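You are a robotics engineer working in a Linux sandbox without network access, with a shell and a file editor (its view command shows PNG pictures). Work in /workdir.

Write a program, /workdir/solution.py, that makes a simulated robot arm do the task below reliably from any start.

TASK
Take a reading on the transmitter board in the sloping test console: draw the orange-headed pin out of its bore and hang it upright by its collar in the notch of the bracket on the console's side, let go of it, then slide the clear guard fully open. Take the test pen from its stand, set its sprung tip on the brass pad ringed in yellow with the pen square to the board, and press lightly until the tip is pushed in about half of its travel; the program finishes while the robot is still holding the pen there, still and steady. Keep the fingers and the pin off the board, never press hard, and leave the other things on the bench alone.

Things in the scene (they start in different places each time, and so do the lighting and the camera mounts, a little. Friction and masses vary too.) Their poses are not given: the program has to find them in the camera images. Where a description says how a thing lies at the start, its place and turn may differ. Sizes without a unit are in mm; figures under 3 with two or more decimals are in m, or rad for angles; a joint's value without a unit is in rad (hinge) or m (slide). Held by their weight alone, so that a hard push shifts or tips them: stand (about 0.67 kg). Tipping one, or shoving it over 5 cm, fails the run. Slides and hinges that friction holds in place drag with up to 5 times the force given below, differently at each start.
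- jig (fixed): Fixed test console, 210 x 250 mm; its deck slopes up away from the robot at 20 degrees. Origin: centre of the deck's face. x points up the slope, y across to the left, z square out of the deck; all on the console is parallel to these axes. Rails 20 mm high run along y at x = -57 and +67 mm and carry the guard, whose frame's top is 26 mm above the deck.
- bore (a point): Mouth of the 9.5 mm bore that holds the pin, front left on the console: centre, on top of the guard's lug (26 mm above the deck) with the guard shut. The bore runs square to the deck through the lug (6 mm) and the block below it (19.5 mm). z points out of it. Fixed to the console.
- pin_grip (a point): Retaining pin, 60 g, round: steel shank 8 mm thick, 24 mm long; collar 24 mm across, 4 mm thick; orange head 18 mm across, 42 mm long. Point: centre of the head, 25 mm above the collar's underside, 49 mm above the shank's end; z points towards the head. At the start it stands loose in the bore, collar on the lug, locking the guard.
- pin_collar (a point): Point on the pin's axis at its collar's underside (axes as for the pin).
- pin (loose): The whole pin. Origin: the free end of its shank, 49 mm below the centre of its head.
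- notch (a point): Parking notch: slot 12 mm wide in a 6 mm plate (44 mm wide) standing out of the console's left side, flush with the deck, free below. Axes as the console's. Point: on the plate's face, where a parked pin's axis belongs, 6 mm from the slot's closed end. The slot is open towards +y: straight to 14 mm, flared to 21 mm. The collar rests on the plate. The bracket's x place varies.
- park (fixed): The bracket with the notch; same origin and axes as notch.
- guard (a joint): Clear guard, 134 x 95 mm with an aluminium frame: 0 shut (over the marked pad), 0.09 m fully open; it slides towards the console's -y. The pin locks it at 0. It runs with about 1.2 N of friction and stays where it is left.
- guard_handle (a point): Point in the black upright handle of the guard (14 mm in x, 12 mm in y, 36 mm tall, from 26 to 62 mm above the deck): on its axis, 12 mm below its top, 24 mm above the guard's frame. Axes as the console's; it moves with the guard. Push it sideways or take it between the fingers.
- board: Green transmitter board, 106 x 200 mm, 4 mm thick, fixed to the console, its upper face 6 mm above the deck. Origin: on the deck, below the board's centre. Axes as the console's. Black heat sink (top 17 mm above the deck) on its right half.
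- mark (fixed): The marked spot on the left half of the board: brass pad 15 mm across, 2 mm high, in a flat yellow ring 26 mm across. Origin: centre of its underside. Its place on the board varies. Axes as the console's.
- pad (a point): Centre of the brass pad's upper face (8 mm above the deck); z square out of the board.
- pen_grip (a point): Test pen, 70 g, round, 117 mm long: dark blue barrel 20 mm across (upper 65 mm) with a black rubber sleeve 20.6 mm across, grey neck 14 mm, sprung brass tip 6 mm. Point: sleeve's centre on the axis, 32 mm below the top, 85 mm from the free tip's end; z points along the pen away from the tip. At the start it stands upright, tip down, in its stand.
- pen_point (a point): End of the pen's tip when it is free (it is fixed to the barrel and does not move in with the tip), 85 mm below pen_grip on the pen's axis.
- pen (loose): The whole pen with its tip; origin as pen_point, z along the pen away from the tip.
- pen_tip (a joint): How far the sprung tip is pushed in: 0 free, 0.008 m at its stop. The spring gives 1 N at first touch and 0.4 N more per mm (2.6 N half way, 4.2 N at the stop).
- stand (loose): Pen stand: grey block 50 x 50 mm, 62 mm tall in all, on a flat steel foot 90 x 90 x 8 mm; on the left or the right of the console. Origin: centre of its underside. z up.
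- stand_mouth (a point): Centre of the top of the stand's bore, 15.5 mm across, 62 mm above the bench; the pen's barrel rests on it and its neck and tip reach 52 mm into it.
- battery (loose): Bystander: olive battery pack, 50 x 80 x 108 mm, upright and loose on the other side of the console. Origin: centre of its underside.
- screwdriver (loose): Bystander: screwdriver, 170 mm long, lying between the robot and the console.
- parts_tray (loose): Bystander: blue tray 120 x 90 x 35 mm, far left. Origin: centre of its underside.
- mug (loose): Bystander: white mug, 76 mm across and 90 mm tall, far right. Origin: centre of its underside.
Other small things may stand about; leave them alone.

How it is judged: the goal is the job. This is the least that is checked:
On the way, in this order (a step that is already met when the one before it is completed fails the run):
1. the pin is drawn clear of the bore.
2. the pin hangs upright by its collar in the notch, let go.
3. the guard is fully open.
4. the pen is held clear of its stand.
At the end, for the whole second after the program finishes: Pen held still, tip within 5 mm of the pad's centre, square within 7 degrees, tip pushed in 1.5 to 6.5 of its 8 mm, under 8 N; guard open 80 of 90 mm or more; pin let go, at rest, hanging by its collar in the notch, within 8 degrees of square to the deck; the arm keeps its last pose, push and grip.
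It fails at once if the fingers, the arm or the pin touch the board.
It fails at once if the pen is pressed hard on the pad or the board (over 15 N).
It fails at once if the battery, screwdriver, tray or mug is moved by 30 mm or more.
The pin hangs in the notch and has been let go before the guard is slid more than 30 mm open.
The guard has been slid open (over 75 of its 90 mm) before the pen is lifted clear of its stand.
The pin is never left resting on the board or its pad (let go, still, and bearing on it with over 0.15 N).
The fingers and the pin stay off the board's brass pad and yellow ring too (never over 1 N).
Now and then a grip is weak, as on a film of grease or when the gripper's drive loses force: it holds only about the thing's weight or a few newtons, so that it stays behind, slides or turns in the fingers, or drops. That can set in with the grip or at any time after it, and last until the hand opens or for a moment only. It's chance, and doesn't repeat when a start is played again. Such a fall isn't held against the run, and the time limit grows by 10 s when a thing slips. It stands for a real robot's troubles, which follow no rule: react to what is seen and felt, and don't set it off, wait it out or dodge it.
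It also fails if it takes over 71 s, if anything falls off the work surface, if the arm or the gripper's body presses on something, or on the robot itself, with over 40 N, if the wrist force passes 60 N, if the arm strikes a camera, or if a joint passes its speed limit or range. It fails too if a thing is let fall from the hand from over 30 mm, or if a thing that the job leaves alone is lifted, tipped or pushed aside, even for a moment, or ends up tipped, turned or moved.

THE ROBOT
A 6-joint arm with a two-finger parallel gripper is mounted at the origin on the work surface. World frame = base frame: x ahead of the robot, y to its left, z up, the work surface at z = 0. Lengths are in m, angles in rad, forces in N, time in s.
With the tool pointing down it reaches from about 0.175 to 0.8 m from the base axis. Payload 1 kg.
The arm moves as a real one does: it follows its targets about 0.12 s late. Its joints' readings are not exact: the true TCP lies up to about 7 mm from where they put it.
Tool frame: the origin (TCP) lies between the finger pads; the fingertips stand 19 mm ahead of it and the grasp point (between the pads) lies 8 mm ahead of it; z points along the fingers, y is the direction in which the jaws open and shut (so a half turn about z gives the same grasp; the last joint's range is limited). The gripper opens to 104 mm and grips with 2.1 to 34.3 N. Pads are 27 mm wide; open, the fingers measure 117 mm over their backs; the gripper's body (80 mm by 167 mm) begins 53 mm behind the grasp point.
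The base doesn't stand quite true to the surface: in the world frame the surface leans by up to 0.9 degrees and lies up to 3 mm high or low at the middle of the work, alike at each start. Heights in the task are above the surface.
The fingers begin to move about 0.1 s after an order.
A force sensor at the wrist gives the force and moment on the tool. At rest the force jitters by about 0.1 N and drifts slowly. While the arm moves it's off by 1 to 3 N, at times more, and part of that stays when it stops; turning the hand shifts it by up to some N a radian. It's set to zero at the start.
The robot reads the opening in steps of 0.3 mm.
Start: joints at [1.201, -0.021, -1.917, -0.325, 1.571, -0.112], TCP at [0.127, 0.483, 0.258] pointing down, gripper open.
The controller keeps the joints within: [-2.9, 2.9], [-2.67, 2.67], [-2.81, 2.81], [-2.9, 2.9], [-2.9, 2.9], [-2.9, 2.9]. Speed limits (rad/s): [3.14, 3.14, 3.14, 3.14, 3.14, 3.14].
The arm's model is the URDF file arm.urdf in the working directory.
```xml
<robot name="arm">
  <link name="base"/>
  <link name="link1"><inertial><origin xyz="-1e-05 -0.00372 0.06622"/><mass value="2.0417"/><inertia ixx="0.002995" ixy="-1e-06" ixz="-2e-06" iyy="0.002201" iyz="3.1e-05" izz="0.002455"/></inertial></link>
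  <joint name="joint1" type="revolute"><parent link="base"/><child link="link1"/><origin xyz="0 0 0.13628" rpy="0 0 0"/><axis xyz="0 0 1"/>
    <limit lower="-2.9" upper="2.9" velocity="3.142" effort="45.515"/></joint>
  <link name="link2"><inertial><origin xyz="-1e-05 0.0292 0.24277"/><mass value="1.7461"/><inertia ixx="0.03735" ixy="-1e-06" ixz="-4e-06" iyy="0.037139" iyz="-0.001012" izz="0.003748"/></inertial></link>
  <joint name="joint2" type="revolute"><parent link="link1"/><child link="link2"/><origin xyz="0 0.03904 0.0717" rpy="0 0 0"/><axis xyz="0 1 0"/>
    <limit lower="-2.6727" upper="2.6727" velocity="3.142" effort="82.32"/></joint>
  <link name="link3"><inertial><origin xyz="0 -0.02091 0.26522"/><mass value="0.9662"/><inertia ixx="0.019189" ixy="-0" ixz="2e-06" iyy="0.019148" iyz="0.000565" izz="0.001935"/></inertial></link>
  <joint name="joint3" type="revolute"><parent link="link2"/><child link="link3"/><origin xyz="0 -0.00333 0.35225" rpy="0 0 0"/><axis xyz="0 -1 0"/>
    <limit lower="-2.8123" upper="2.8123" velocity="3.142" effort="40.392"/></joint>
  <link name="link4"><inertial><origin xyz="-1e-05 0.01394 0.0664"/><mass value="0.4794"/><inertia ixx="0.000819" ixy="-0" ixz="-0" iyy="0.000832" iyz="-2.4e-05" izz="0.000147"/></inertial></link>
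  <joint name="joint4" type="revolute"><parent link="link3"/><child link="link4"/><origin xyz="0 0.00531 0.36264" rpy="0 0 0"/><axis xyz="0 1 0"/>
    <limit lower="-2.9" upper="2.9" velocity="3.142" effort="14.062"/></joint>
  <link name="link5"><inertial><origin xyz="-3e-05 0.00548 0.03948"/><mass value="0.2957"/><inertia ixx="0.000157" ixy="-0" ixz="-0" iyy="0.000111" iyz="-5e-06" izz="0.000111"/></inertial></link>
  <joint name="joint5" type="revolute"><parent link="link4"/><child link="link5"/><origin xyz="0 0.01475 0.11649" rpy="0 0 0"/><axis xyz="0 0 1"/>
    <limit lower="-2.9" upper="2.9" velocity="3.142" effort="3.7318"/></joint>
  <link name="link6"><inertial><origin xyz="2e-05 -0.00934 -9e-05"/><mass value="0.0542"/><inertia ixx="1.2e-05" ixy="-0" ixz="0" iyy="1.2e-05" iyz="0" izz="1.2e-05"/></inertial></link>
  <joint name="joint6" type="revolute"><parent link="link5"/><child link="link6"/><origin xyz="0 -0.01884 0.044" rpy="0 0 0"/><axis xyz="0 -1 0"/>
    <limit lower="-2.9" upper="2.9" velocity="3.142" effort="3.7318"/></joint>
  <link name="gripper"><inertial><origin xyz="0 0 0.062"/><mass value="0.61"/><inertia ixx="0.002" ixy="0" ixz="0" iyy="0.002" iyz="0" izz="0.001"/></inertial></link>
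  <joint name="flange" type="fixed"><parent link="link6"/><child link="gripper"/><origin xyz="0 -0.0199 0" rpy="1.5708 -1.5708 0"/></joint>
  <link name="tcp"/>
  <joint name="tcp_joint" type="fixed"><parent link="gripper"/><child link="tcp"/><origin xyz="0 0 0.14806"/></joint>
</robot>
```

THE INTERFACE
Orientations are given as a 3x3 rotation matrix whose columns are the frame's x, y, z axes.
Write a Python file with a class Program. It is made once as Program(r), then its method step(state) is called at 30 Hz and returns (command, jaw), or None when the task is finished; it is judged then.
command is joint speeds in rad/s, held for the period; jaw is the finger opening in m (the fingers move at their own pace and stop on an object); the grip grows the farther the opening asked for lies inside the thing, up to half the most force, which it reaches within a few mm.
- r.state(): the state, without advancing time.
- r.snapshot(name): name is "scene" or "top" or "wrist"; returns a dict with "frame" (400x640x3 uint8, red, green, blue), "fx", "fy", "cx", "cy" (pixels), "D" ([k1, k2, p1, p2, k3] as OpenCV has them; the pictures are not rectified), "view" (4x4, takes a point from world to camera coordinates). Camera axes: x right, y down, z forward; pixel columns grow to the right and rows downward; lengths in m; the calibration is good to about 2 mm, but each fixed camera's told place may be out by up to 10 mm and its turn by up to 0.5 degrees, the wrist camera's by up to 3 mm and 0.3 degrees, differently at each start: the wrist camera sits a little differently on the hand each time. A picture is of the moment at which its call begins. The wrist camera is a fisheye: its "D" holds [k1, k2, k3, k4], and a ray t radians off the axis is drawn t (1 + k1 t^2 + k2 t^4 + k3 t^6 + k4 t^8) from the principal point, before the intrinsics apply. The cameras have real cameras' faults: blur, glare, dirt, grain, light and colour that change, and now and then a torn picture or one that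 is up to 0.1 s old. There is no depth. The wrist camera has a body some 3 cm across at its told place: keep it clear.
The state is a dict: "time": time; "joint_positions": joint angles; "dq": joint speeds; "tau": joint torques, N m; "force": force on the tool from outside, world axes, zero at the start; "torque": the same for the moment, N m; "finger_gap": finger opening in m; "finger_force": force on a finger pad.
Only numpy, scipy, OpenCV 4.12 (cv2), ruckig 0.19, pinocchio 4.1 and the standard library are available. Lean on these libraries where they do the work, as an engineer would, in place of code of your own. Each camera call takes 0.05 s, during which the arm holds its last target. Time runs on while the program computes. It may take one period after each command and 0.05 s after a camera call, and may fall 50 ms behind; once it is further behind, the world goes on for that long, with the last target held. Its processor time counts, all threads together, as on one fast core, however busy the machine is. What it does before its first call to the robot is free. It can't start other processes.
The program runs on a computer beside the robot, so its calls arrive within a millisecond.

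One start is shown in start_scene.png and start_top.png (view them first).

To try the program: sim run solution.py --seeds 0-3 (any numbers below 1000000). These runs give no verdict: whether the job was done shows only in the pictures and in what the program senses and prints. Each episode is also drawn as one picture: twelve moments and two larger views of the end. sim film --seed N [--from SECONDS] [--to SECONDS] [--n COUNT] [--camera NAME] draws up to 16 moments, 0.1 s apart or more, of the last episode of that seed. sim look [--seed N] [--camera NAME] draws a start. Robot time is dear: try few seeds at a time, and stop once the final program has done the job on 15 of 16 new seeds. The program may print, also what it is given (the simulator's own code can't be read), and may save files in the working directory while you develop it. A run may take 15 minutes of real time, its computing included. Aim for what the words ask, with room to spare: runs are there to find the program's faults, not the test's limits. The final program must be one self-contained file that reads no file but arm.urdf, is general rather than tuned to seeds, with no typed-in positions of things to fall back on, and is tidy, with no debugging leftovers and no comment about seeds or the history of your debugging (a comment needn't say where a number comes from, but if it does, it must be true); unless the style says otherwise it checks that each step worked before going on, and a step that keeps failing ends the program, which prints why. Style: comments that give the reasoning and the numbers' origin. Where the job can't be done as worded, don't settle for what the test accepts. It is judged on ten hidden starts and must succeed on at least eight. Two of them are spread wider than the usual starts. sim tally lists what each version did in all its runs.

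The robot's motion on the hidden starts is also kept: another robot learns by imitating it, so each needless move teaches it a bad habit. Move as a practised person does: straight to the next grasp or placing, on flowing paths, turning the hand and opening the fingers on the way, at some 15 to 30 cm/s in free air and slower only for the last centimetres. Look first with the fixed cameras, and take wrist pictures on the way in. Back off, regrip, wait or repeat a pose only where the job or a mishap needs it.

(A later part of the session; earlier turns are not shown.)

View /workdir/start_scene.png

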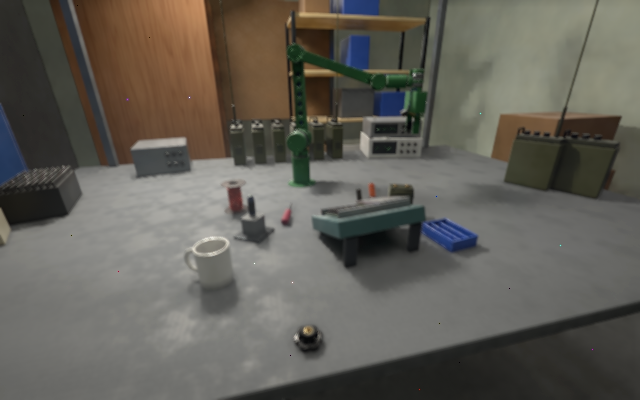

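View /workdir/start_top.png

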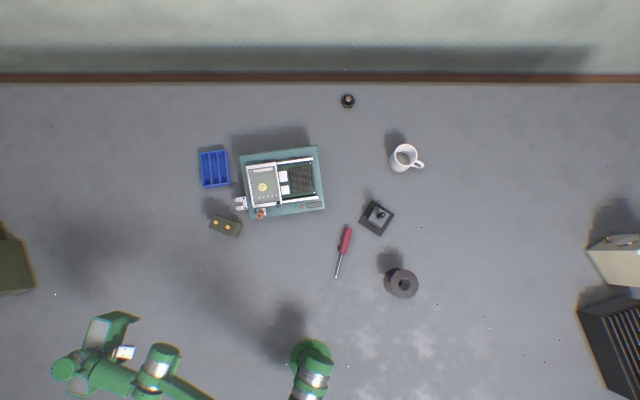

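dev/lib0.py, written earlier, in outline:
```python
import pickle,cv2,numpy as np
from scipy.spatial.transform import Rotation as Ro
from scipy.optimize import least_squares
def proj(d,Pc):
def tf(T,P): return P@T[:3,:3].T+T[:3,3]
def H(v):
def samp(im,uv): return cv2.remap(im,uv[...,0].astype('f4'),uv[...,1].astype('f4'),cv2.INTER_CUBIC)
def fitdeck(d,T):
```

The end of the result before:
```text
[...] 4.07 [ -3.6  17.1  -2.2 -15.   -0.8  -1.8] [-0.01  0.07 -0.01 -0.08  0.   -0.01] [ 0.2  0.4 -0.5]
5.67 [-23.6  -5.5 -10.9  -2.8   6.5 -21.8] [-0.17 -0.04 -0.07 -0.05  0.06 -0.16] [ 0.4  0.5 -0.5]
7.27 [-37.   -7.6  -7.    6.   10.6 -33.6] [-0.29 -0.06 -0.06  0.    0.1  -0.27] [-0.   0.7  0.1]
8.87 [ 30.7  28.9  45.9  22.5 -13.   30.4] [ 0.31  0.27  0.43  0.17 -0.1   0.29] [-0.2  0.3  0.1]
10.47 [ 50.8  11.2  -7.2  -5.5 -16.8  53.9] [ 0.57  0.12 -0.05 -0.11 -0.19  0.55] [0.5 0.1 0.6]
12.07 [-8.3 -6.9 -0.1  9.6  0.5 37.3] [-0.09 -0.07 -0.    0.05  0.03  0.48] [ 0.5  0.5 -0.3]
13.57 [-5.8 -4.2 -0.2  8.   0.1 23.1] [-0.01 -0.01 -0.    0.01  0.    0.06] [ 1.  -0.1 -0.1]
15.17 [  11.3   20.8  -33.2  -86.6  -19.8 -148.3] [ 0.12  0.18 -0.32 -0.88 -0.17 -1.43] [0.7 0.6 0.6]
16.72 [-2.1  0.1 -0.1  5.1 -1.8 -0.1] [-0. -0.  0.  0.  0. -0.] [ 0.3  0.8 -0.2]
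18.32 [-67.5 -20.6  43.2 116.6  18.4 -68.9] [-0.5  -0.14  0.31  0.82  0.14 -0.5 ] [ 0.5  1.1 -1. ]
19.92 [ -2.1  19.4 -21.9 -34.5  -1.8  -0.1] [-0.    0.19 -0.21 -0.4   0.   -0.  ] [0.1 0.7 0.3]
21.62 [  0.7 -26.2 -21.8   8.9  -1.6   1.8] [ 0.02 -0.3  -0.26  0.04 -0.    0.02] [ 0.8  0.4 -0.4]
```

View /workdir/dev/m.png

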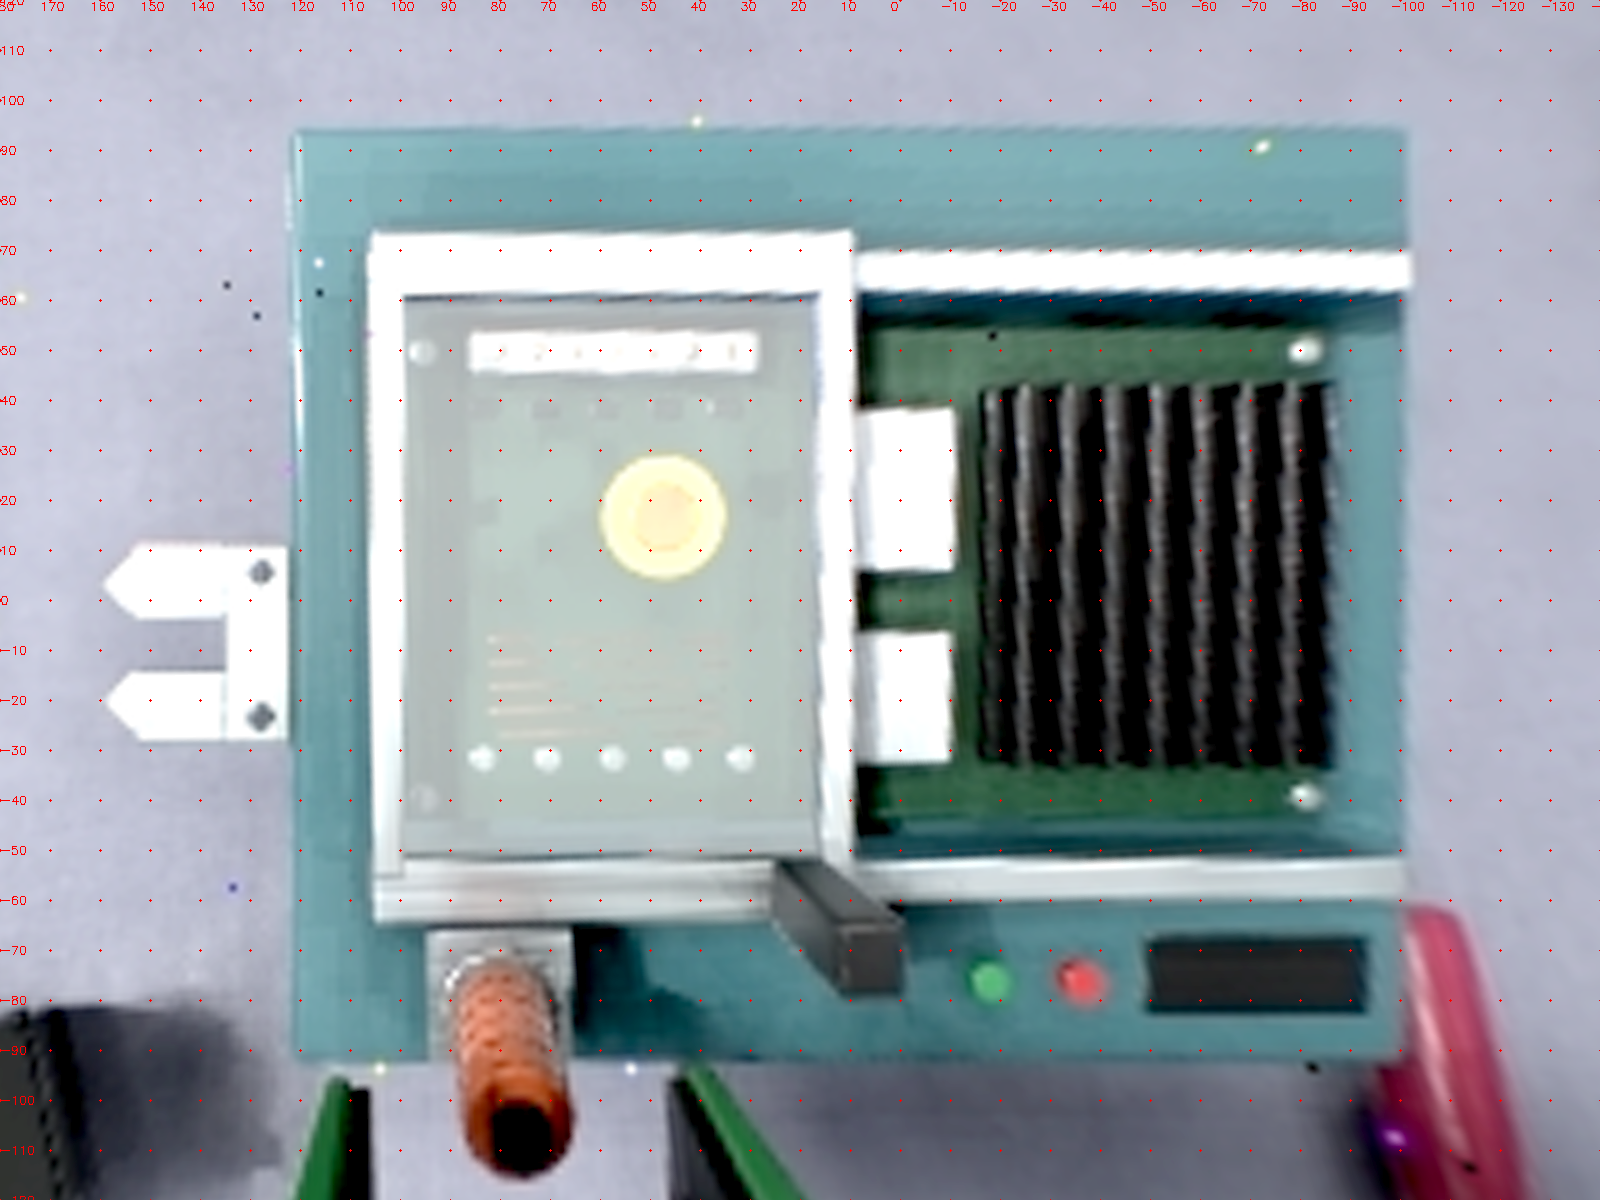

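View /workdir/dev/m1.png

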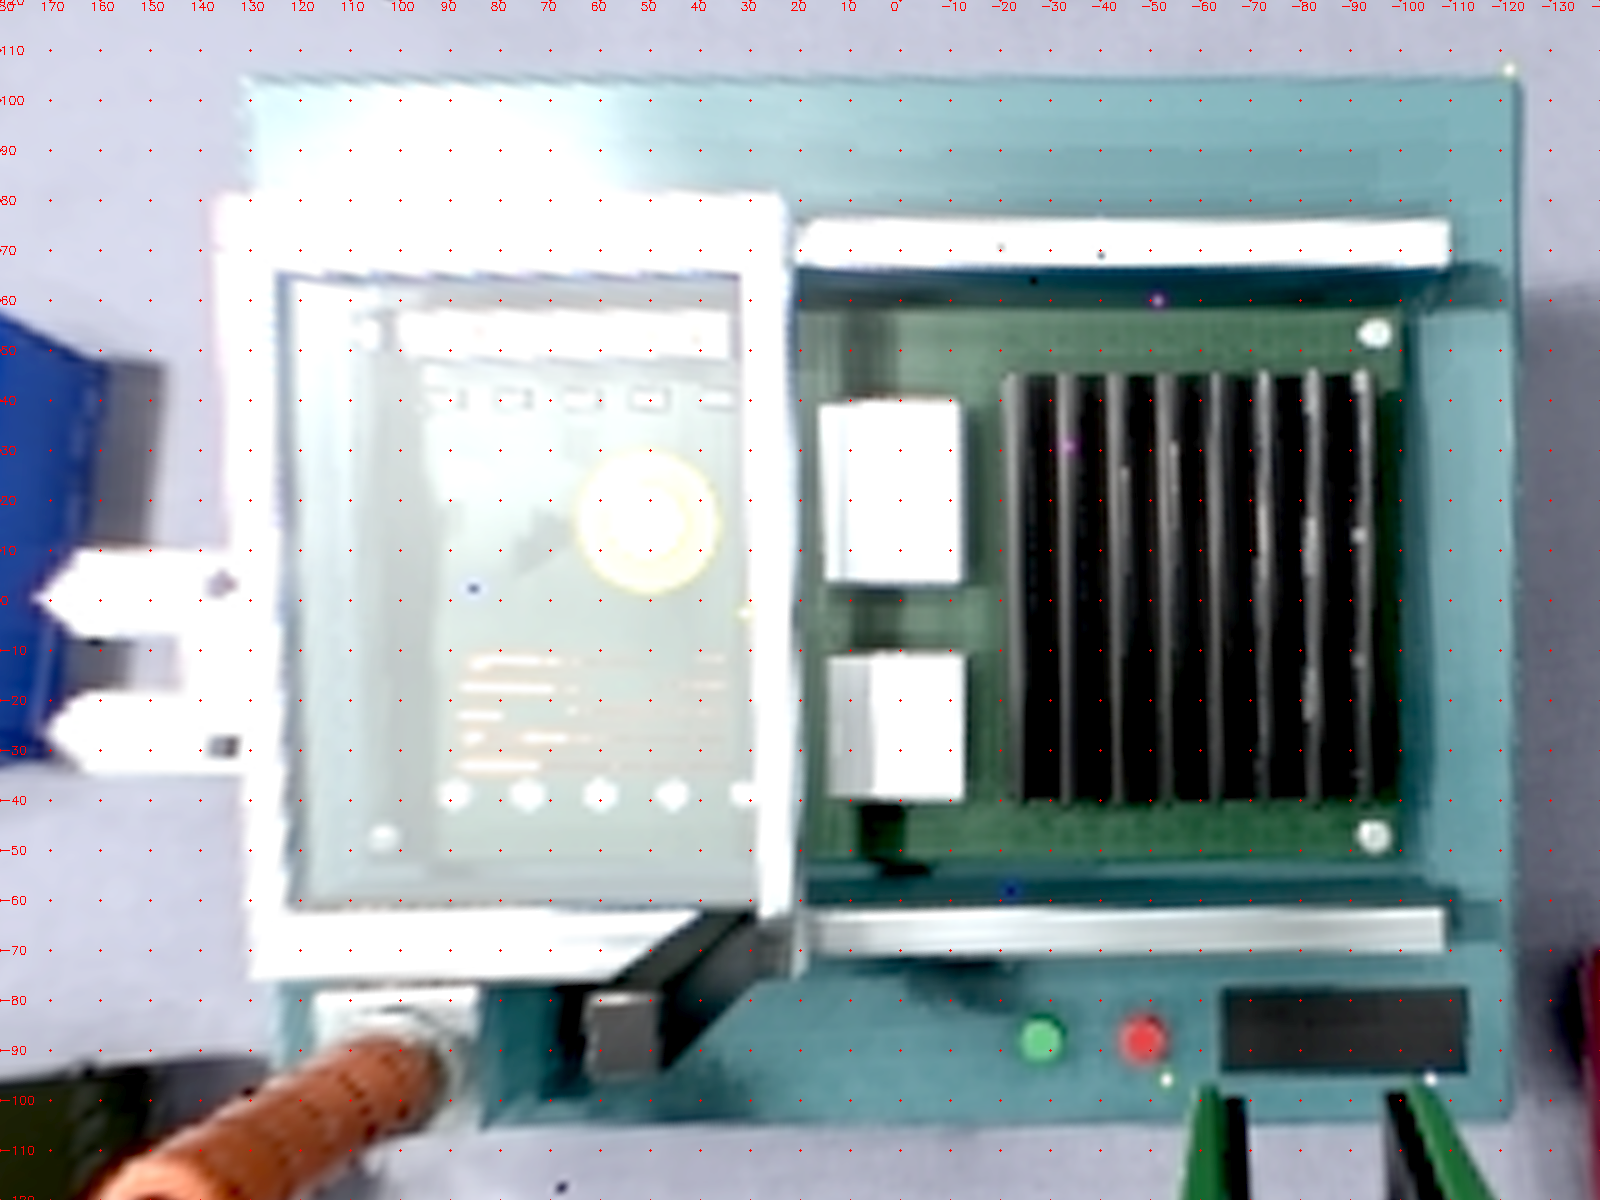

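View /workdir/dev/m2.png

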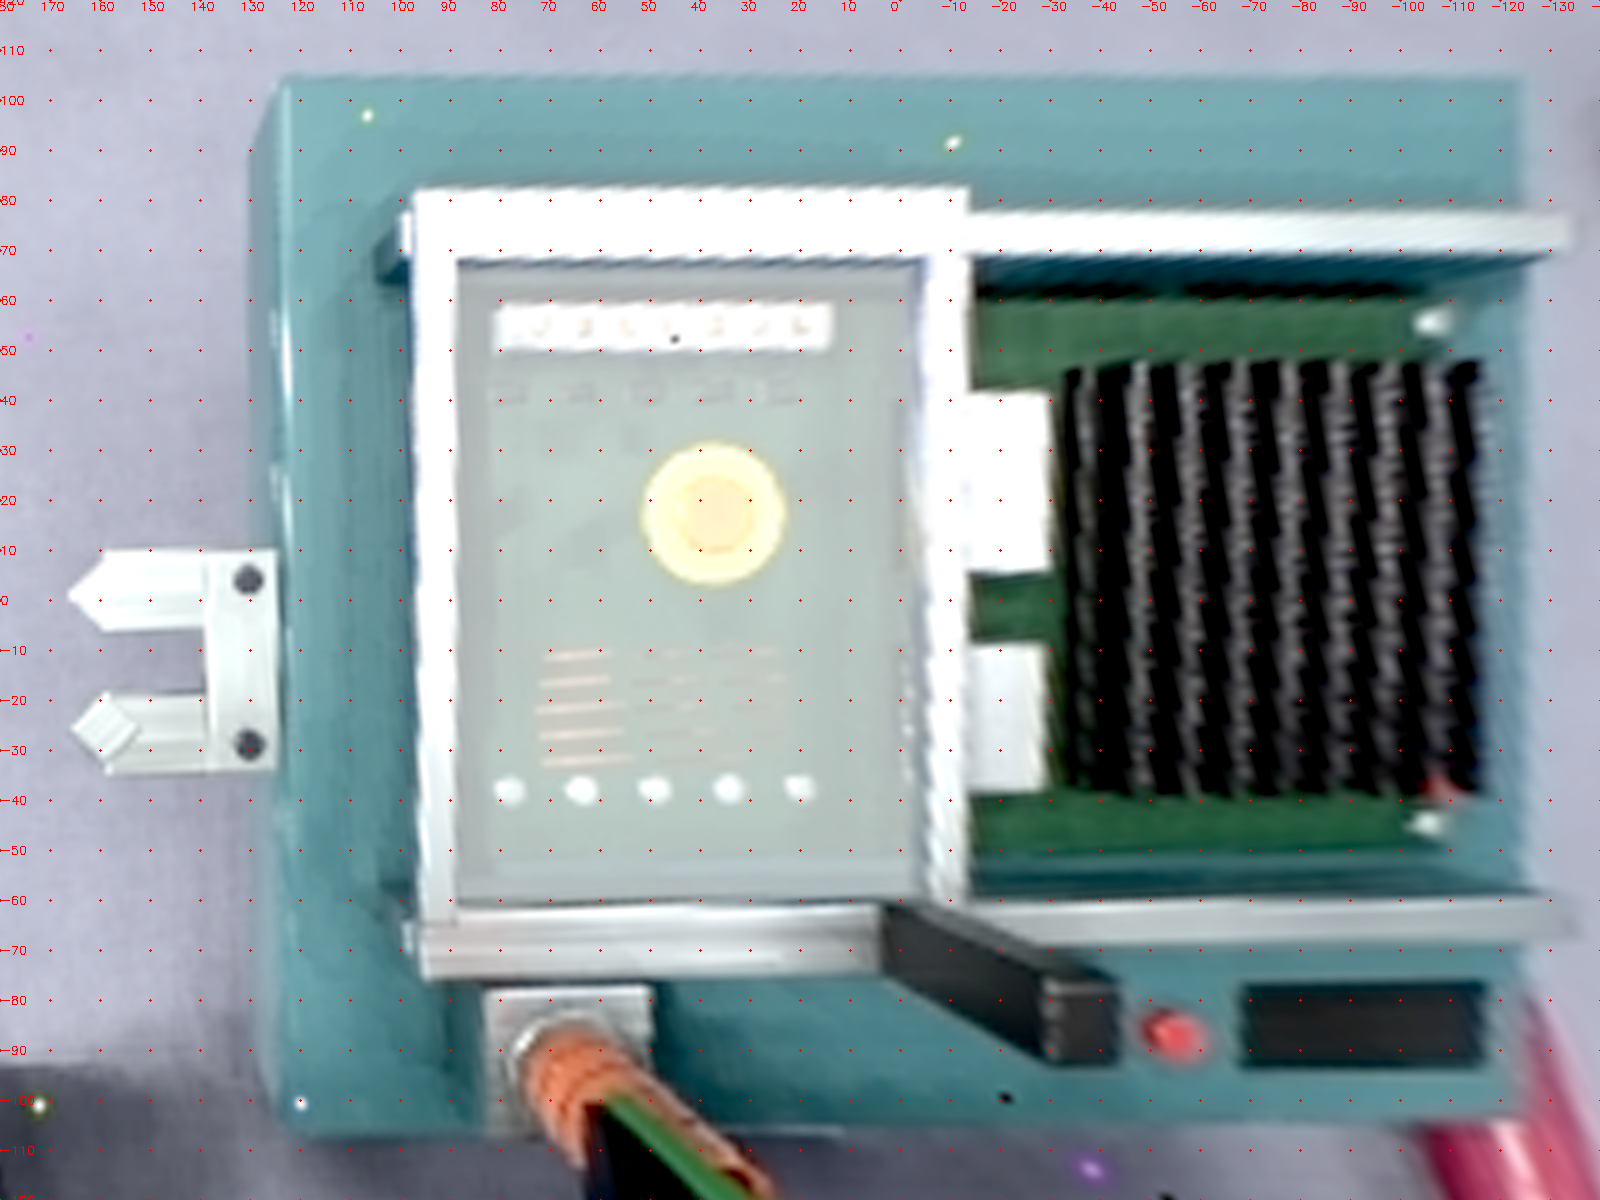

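```bash
cd /workdir; cat > dev/e.py <<'E'
from lib0 import *
import pinocchio as pin
o,log=pickle.load(open('dev/d/p2.pkl','rb'))
m=pin.buildModelFromUrdf('arm.urdf');da=m.createData();f=m.getFrameId('tcp')
def fk(q): pin.framesForwardKinematics(m,da,q);return da.oMf[f].homogeneous.copy()
for i in (2,3,4,5,8): print((o[i]['view']@fk(o[i]['st']['joint_positions']))[:3].ravel())
ims=[]
for d,fr in [(o[2],cv2.imread('dev/look/wrist_2.png')),(o[8],o[8]['frame'][...,::-1]),(o[12],o[12]['frame'][...,::-1])]:
    V=d['view']@fk(d['st']['joint_positions']);g=d['st']['finger_gap']/2
    im=cv2.resize((255*(fr[205:305,180:490]/255)**.55).astype('u1'),None,fx=6,fy=6,interpolation=cv2.INTER_CUBIC)
    for s in(-1,1):
      for p in [(.0135,s*g,.019),(-.0135,s*g,.019),(.0135,s*(g+.0065),.019),(.0135,s*g,-.003),(.04,s*.0835,-.045)]:
        u=(proj(d,tf(V,np.array(p)))-[180,205]+.5)*6;cv2.circle(im,tuple(u.astype(int)),3,(0,0,255),-1)
    ims.append(im)
cv2.imwrite('dev/m.png',np.vstack(ims))
a=np.array([cv2.imread(f'dev/look/wrist_{i}.png') for i in range(48)]).astype('f4').mean(0)
cv2.imwrite('dev/m1.png',cv2.resize((255*(a[180:]/255)**.7).astype('u1'),None,fx=3,fy=3,interpolation=cv2.INTER_CUBIC))
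E
python dev/e.py
```

View /workdir/dev/m.png

View /workdir/dev/m1.png

```text
[ 0.0004  1.     -0.0009  0.0105 -0.9517  0.0001 -0.3071  0.0382 -0.3071  0.0009  0.9517  0.1469]
[ 0.0004  1.     -0.0009  0.0105 -0.9517  0.0001 -0.3071  0.0382 -0.3071  0.0009  0.9517  0.1469]
[ 0.0004  1.     -0.0009  0.0105 -0.9517  0.0001 -0.3071  0.0382 -0.3071  0.0009  0.9517  0.1469]
[ 0.0004  1.     -0.0009  0.0105 -0.9517  0.0001 -0.3071  0.0382 -0.3071  0.0009  0.9517  0.1469]
[ 0.0004  1.     -0.0009  0.0105 -0.9517  0.0001 -0.3071  0.0382 -0.3071  0.0009  0.9517  0.1469]
```

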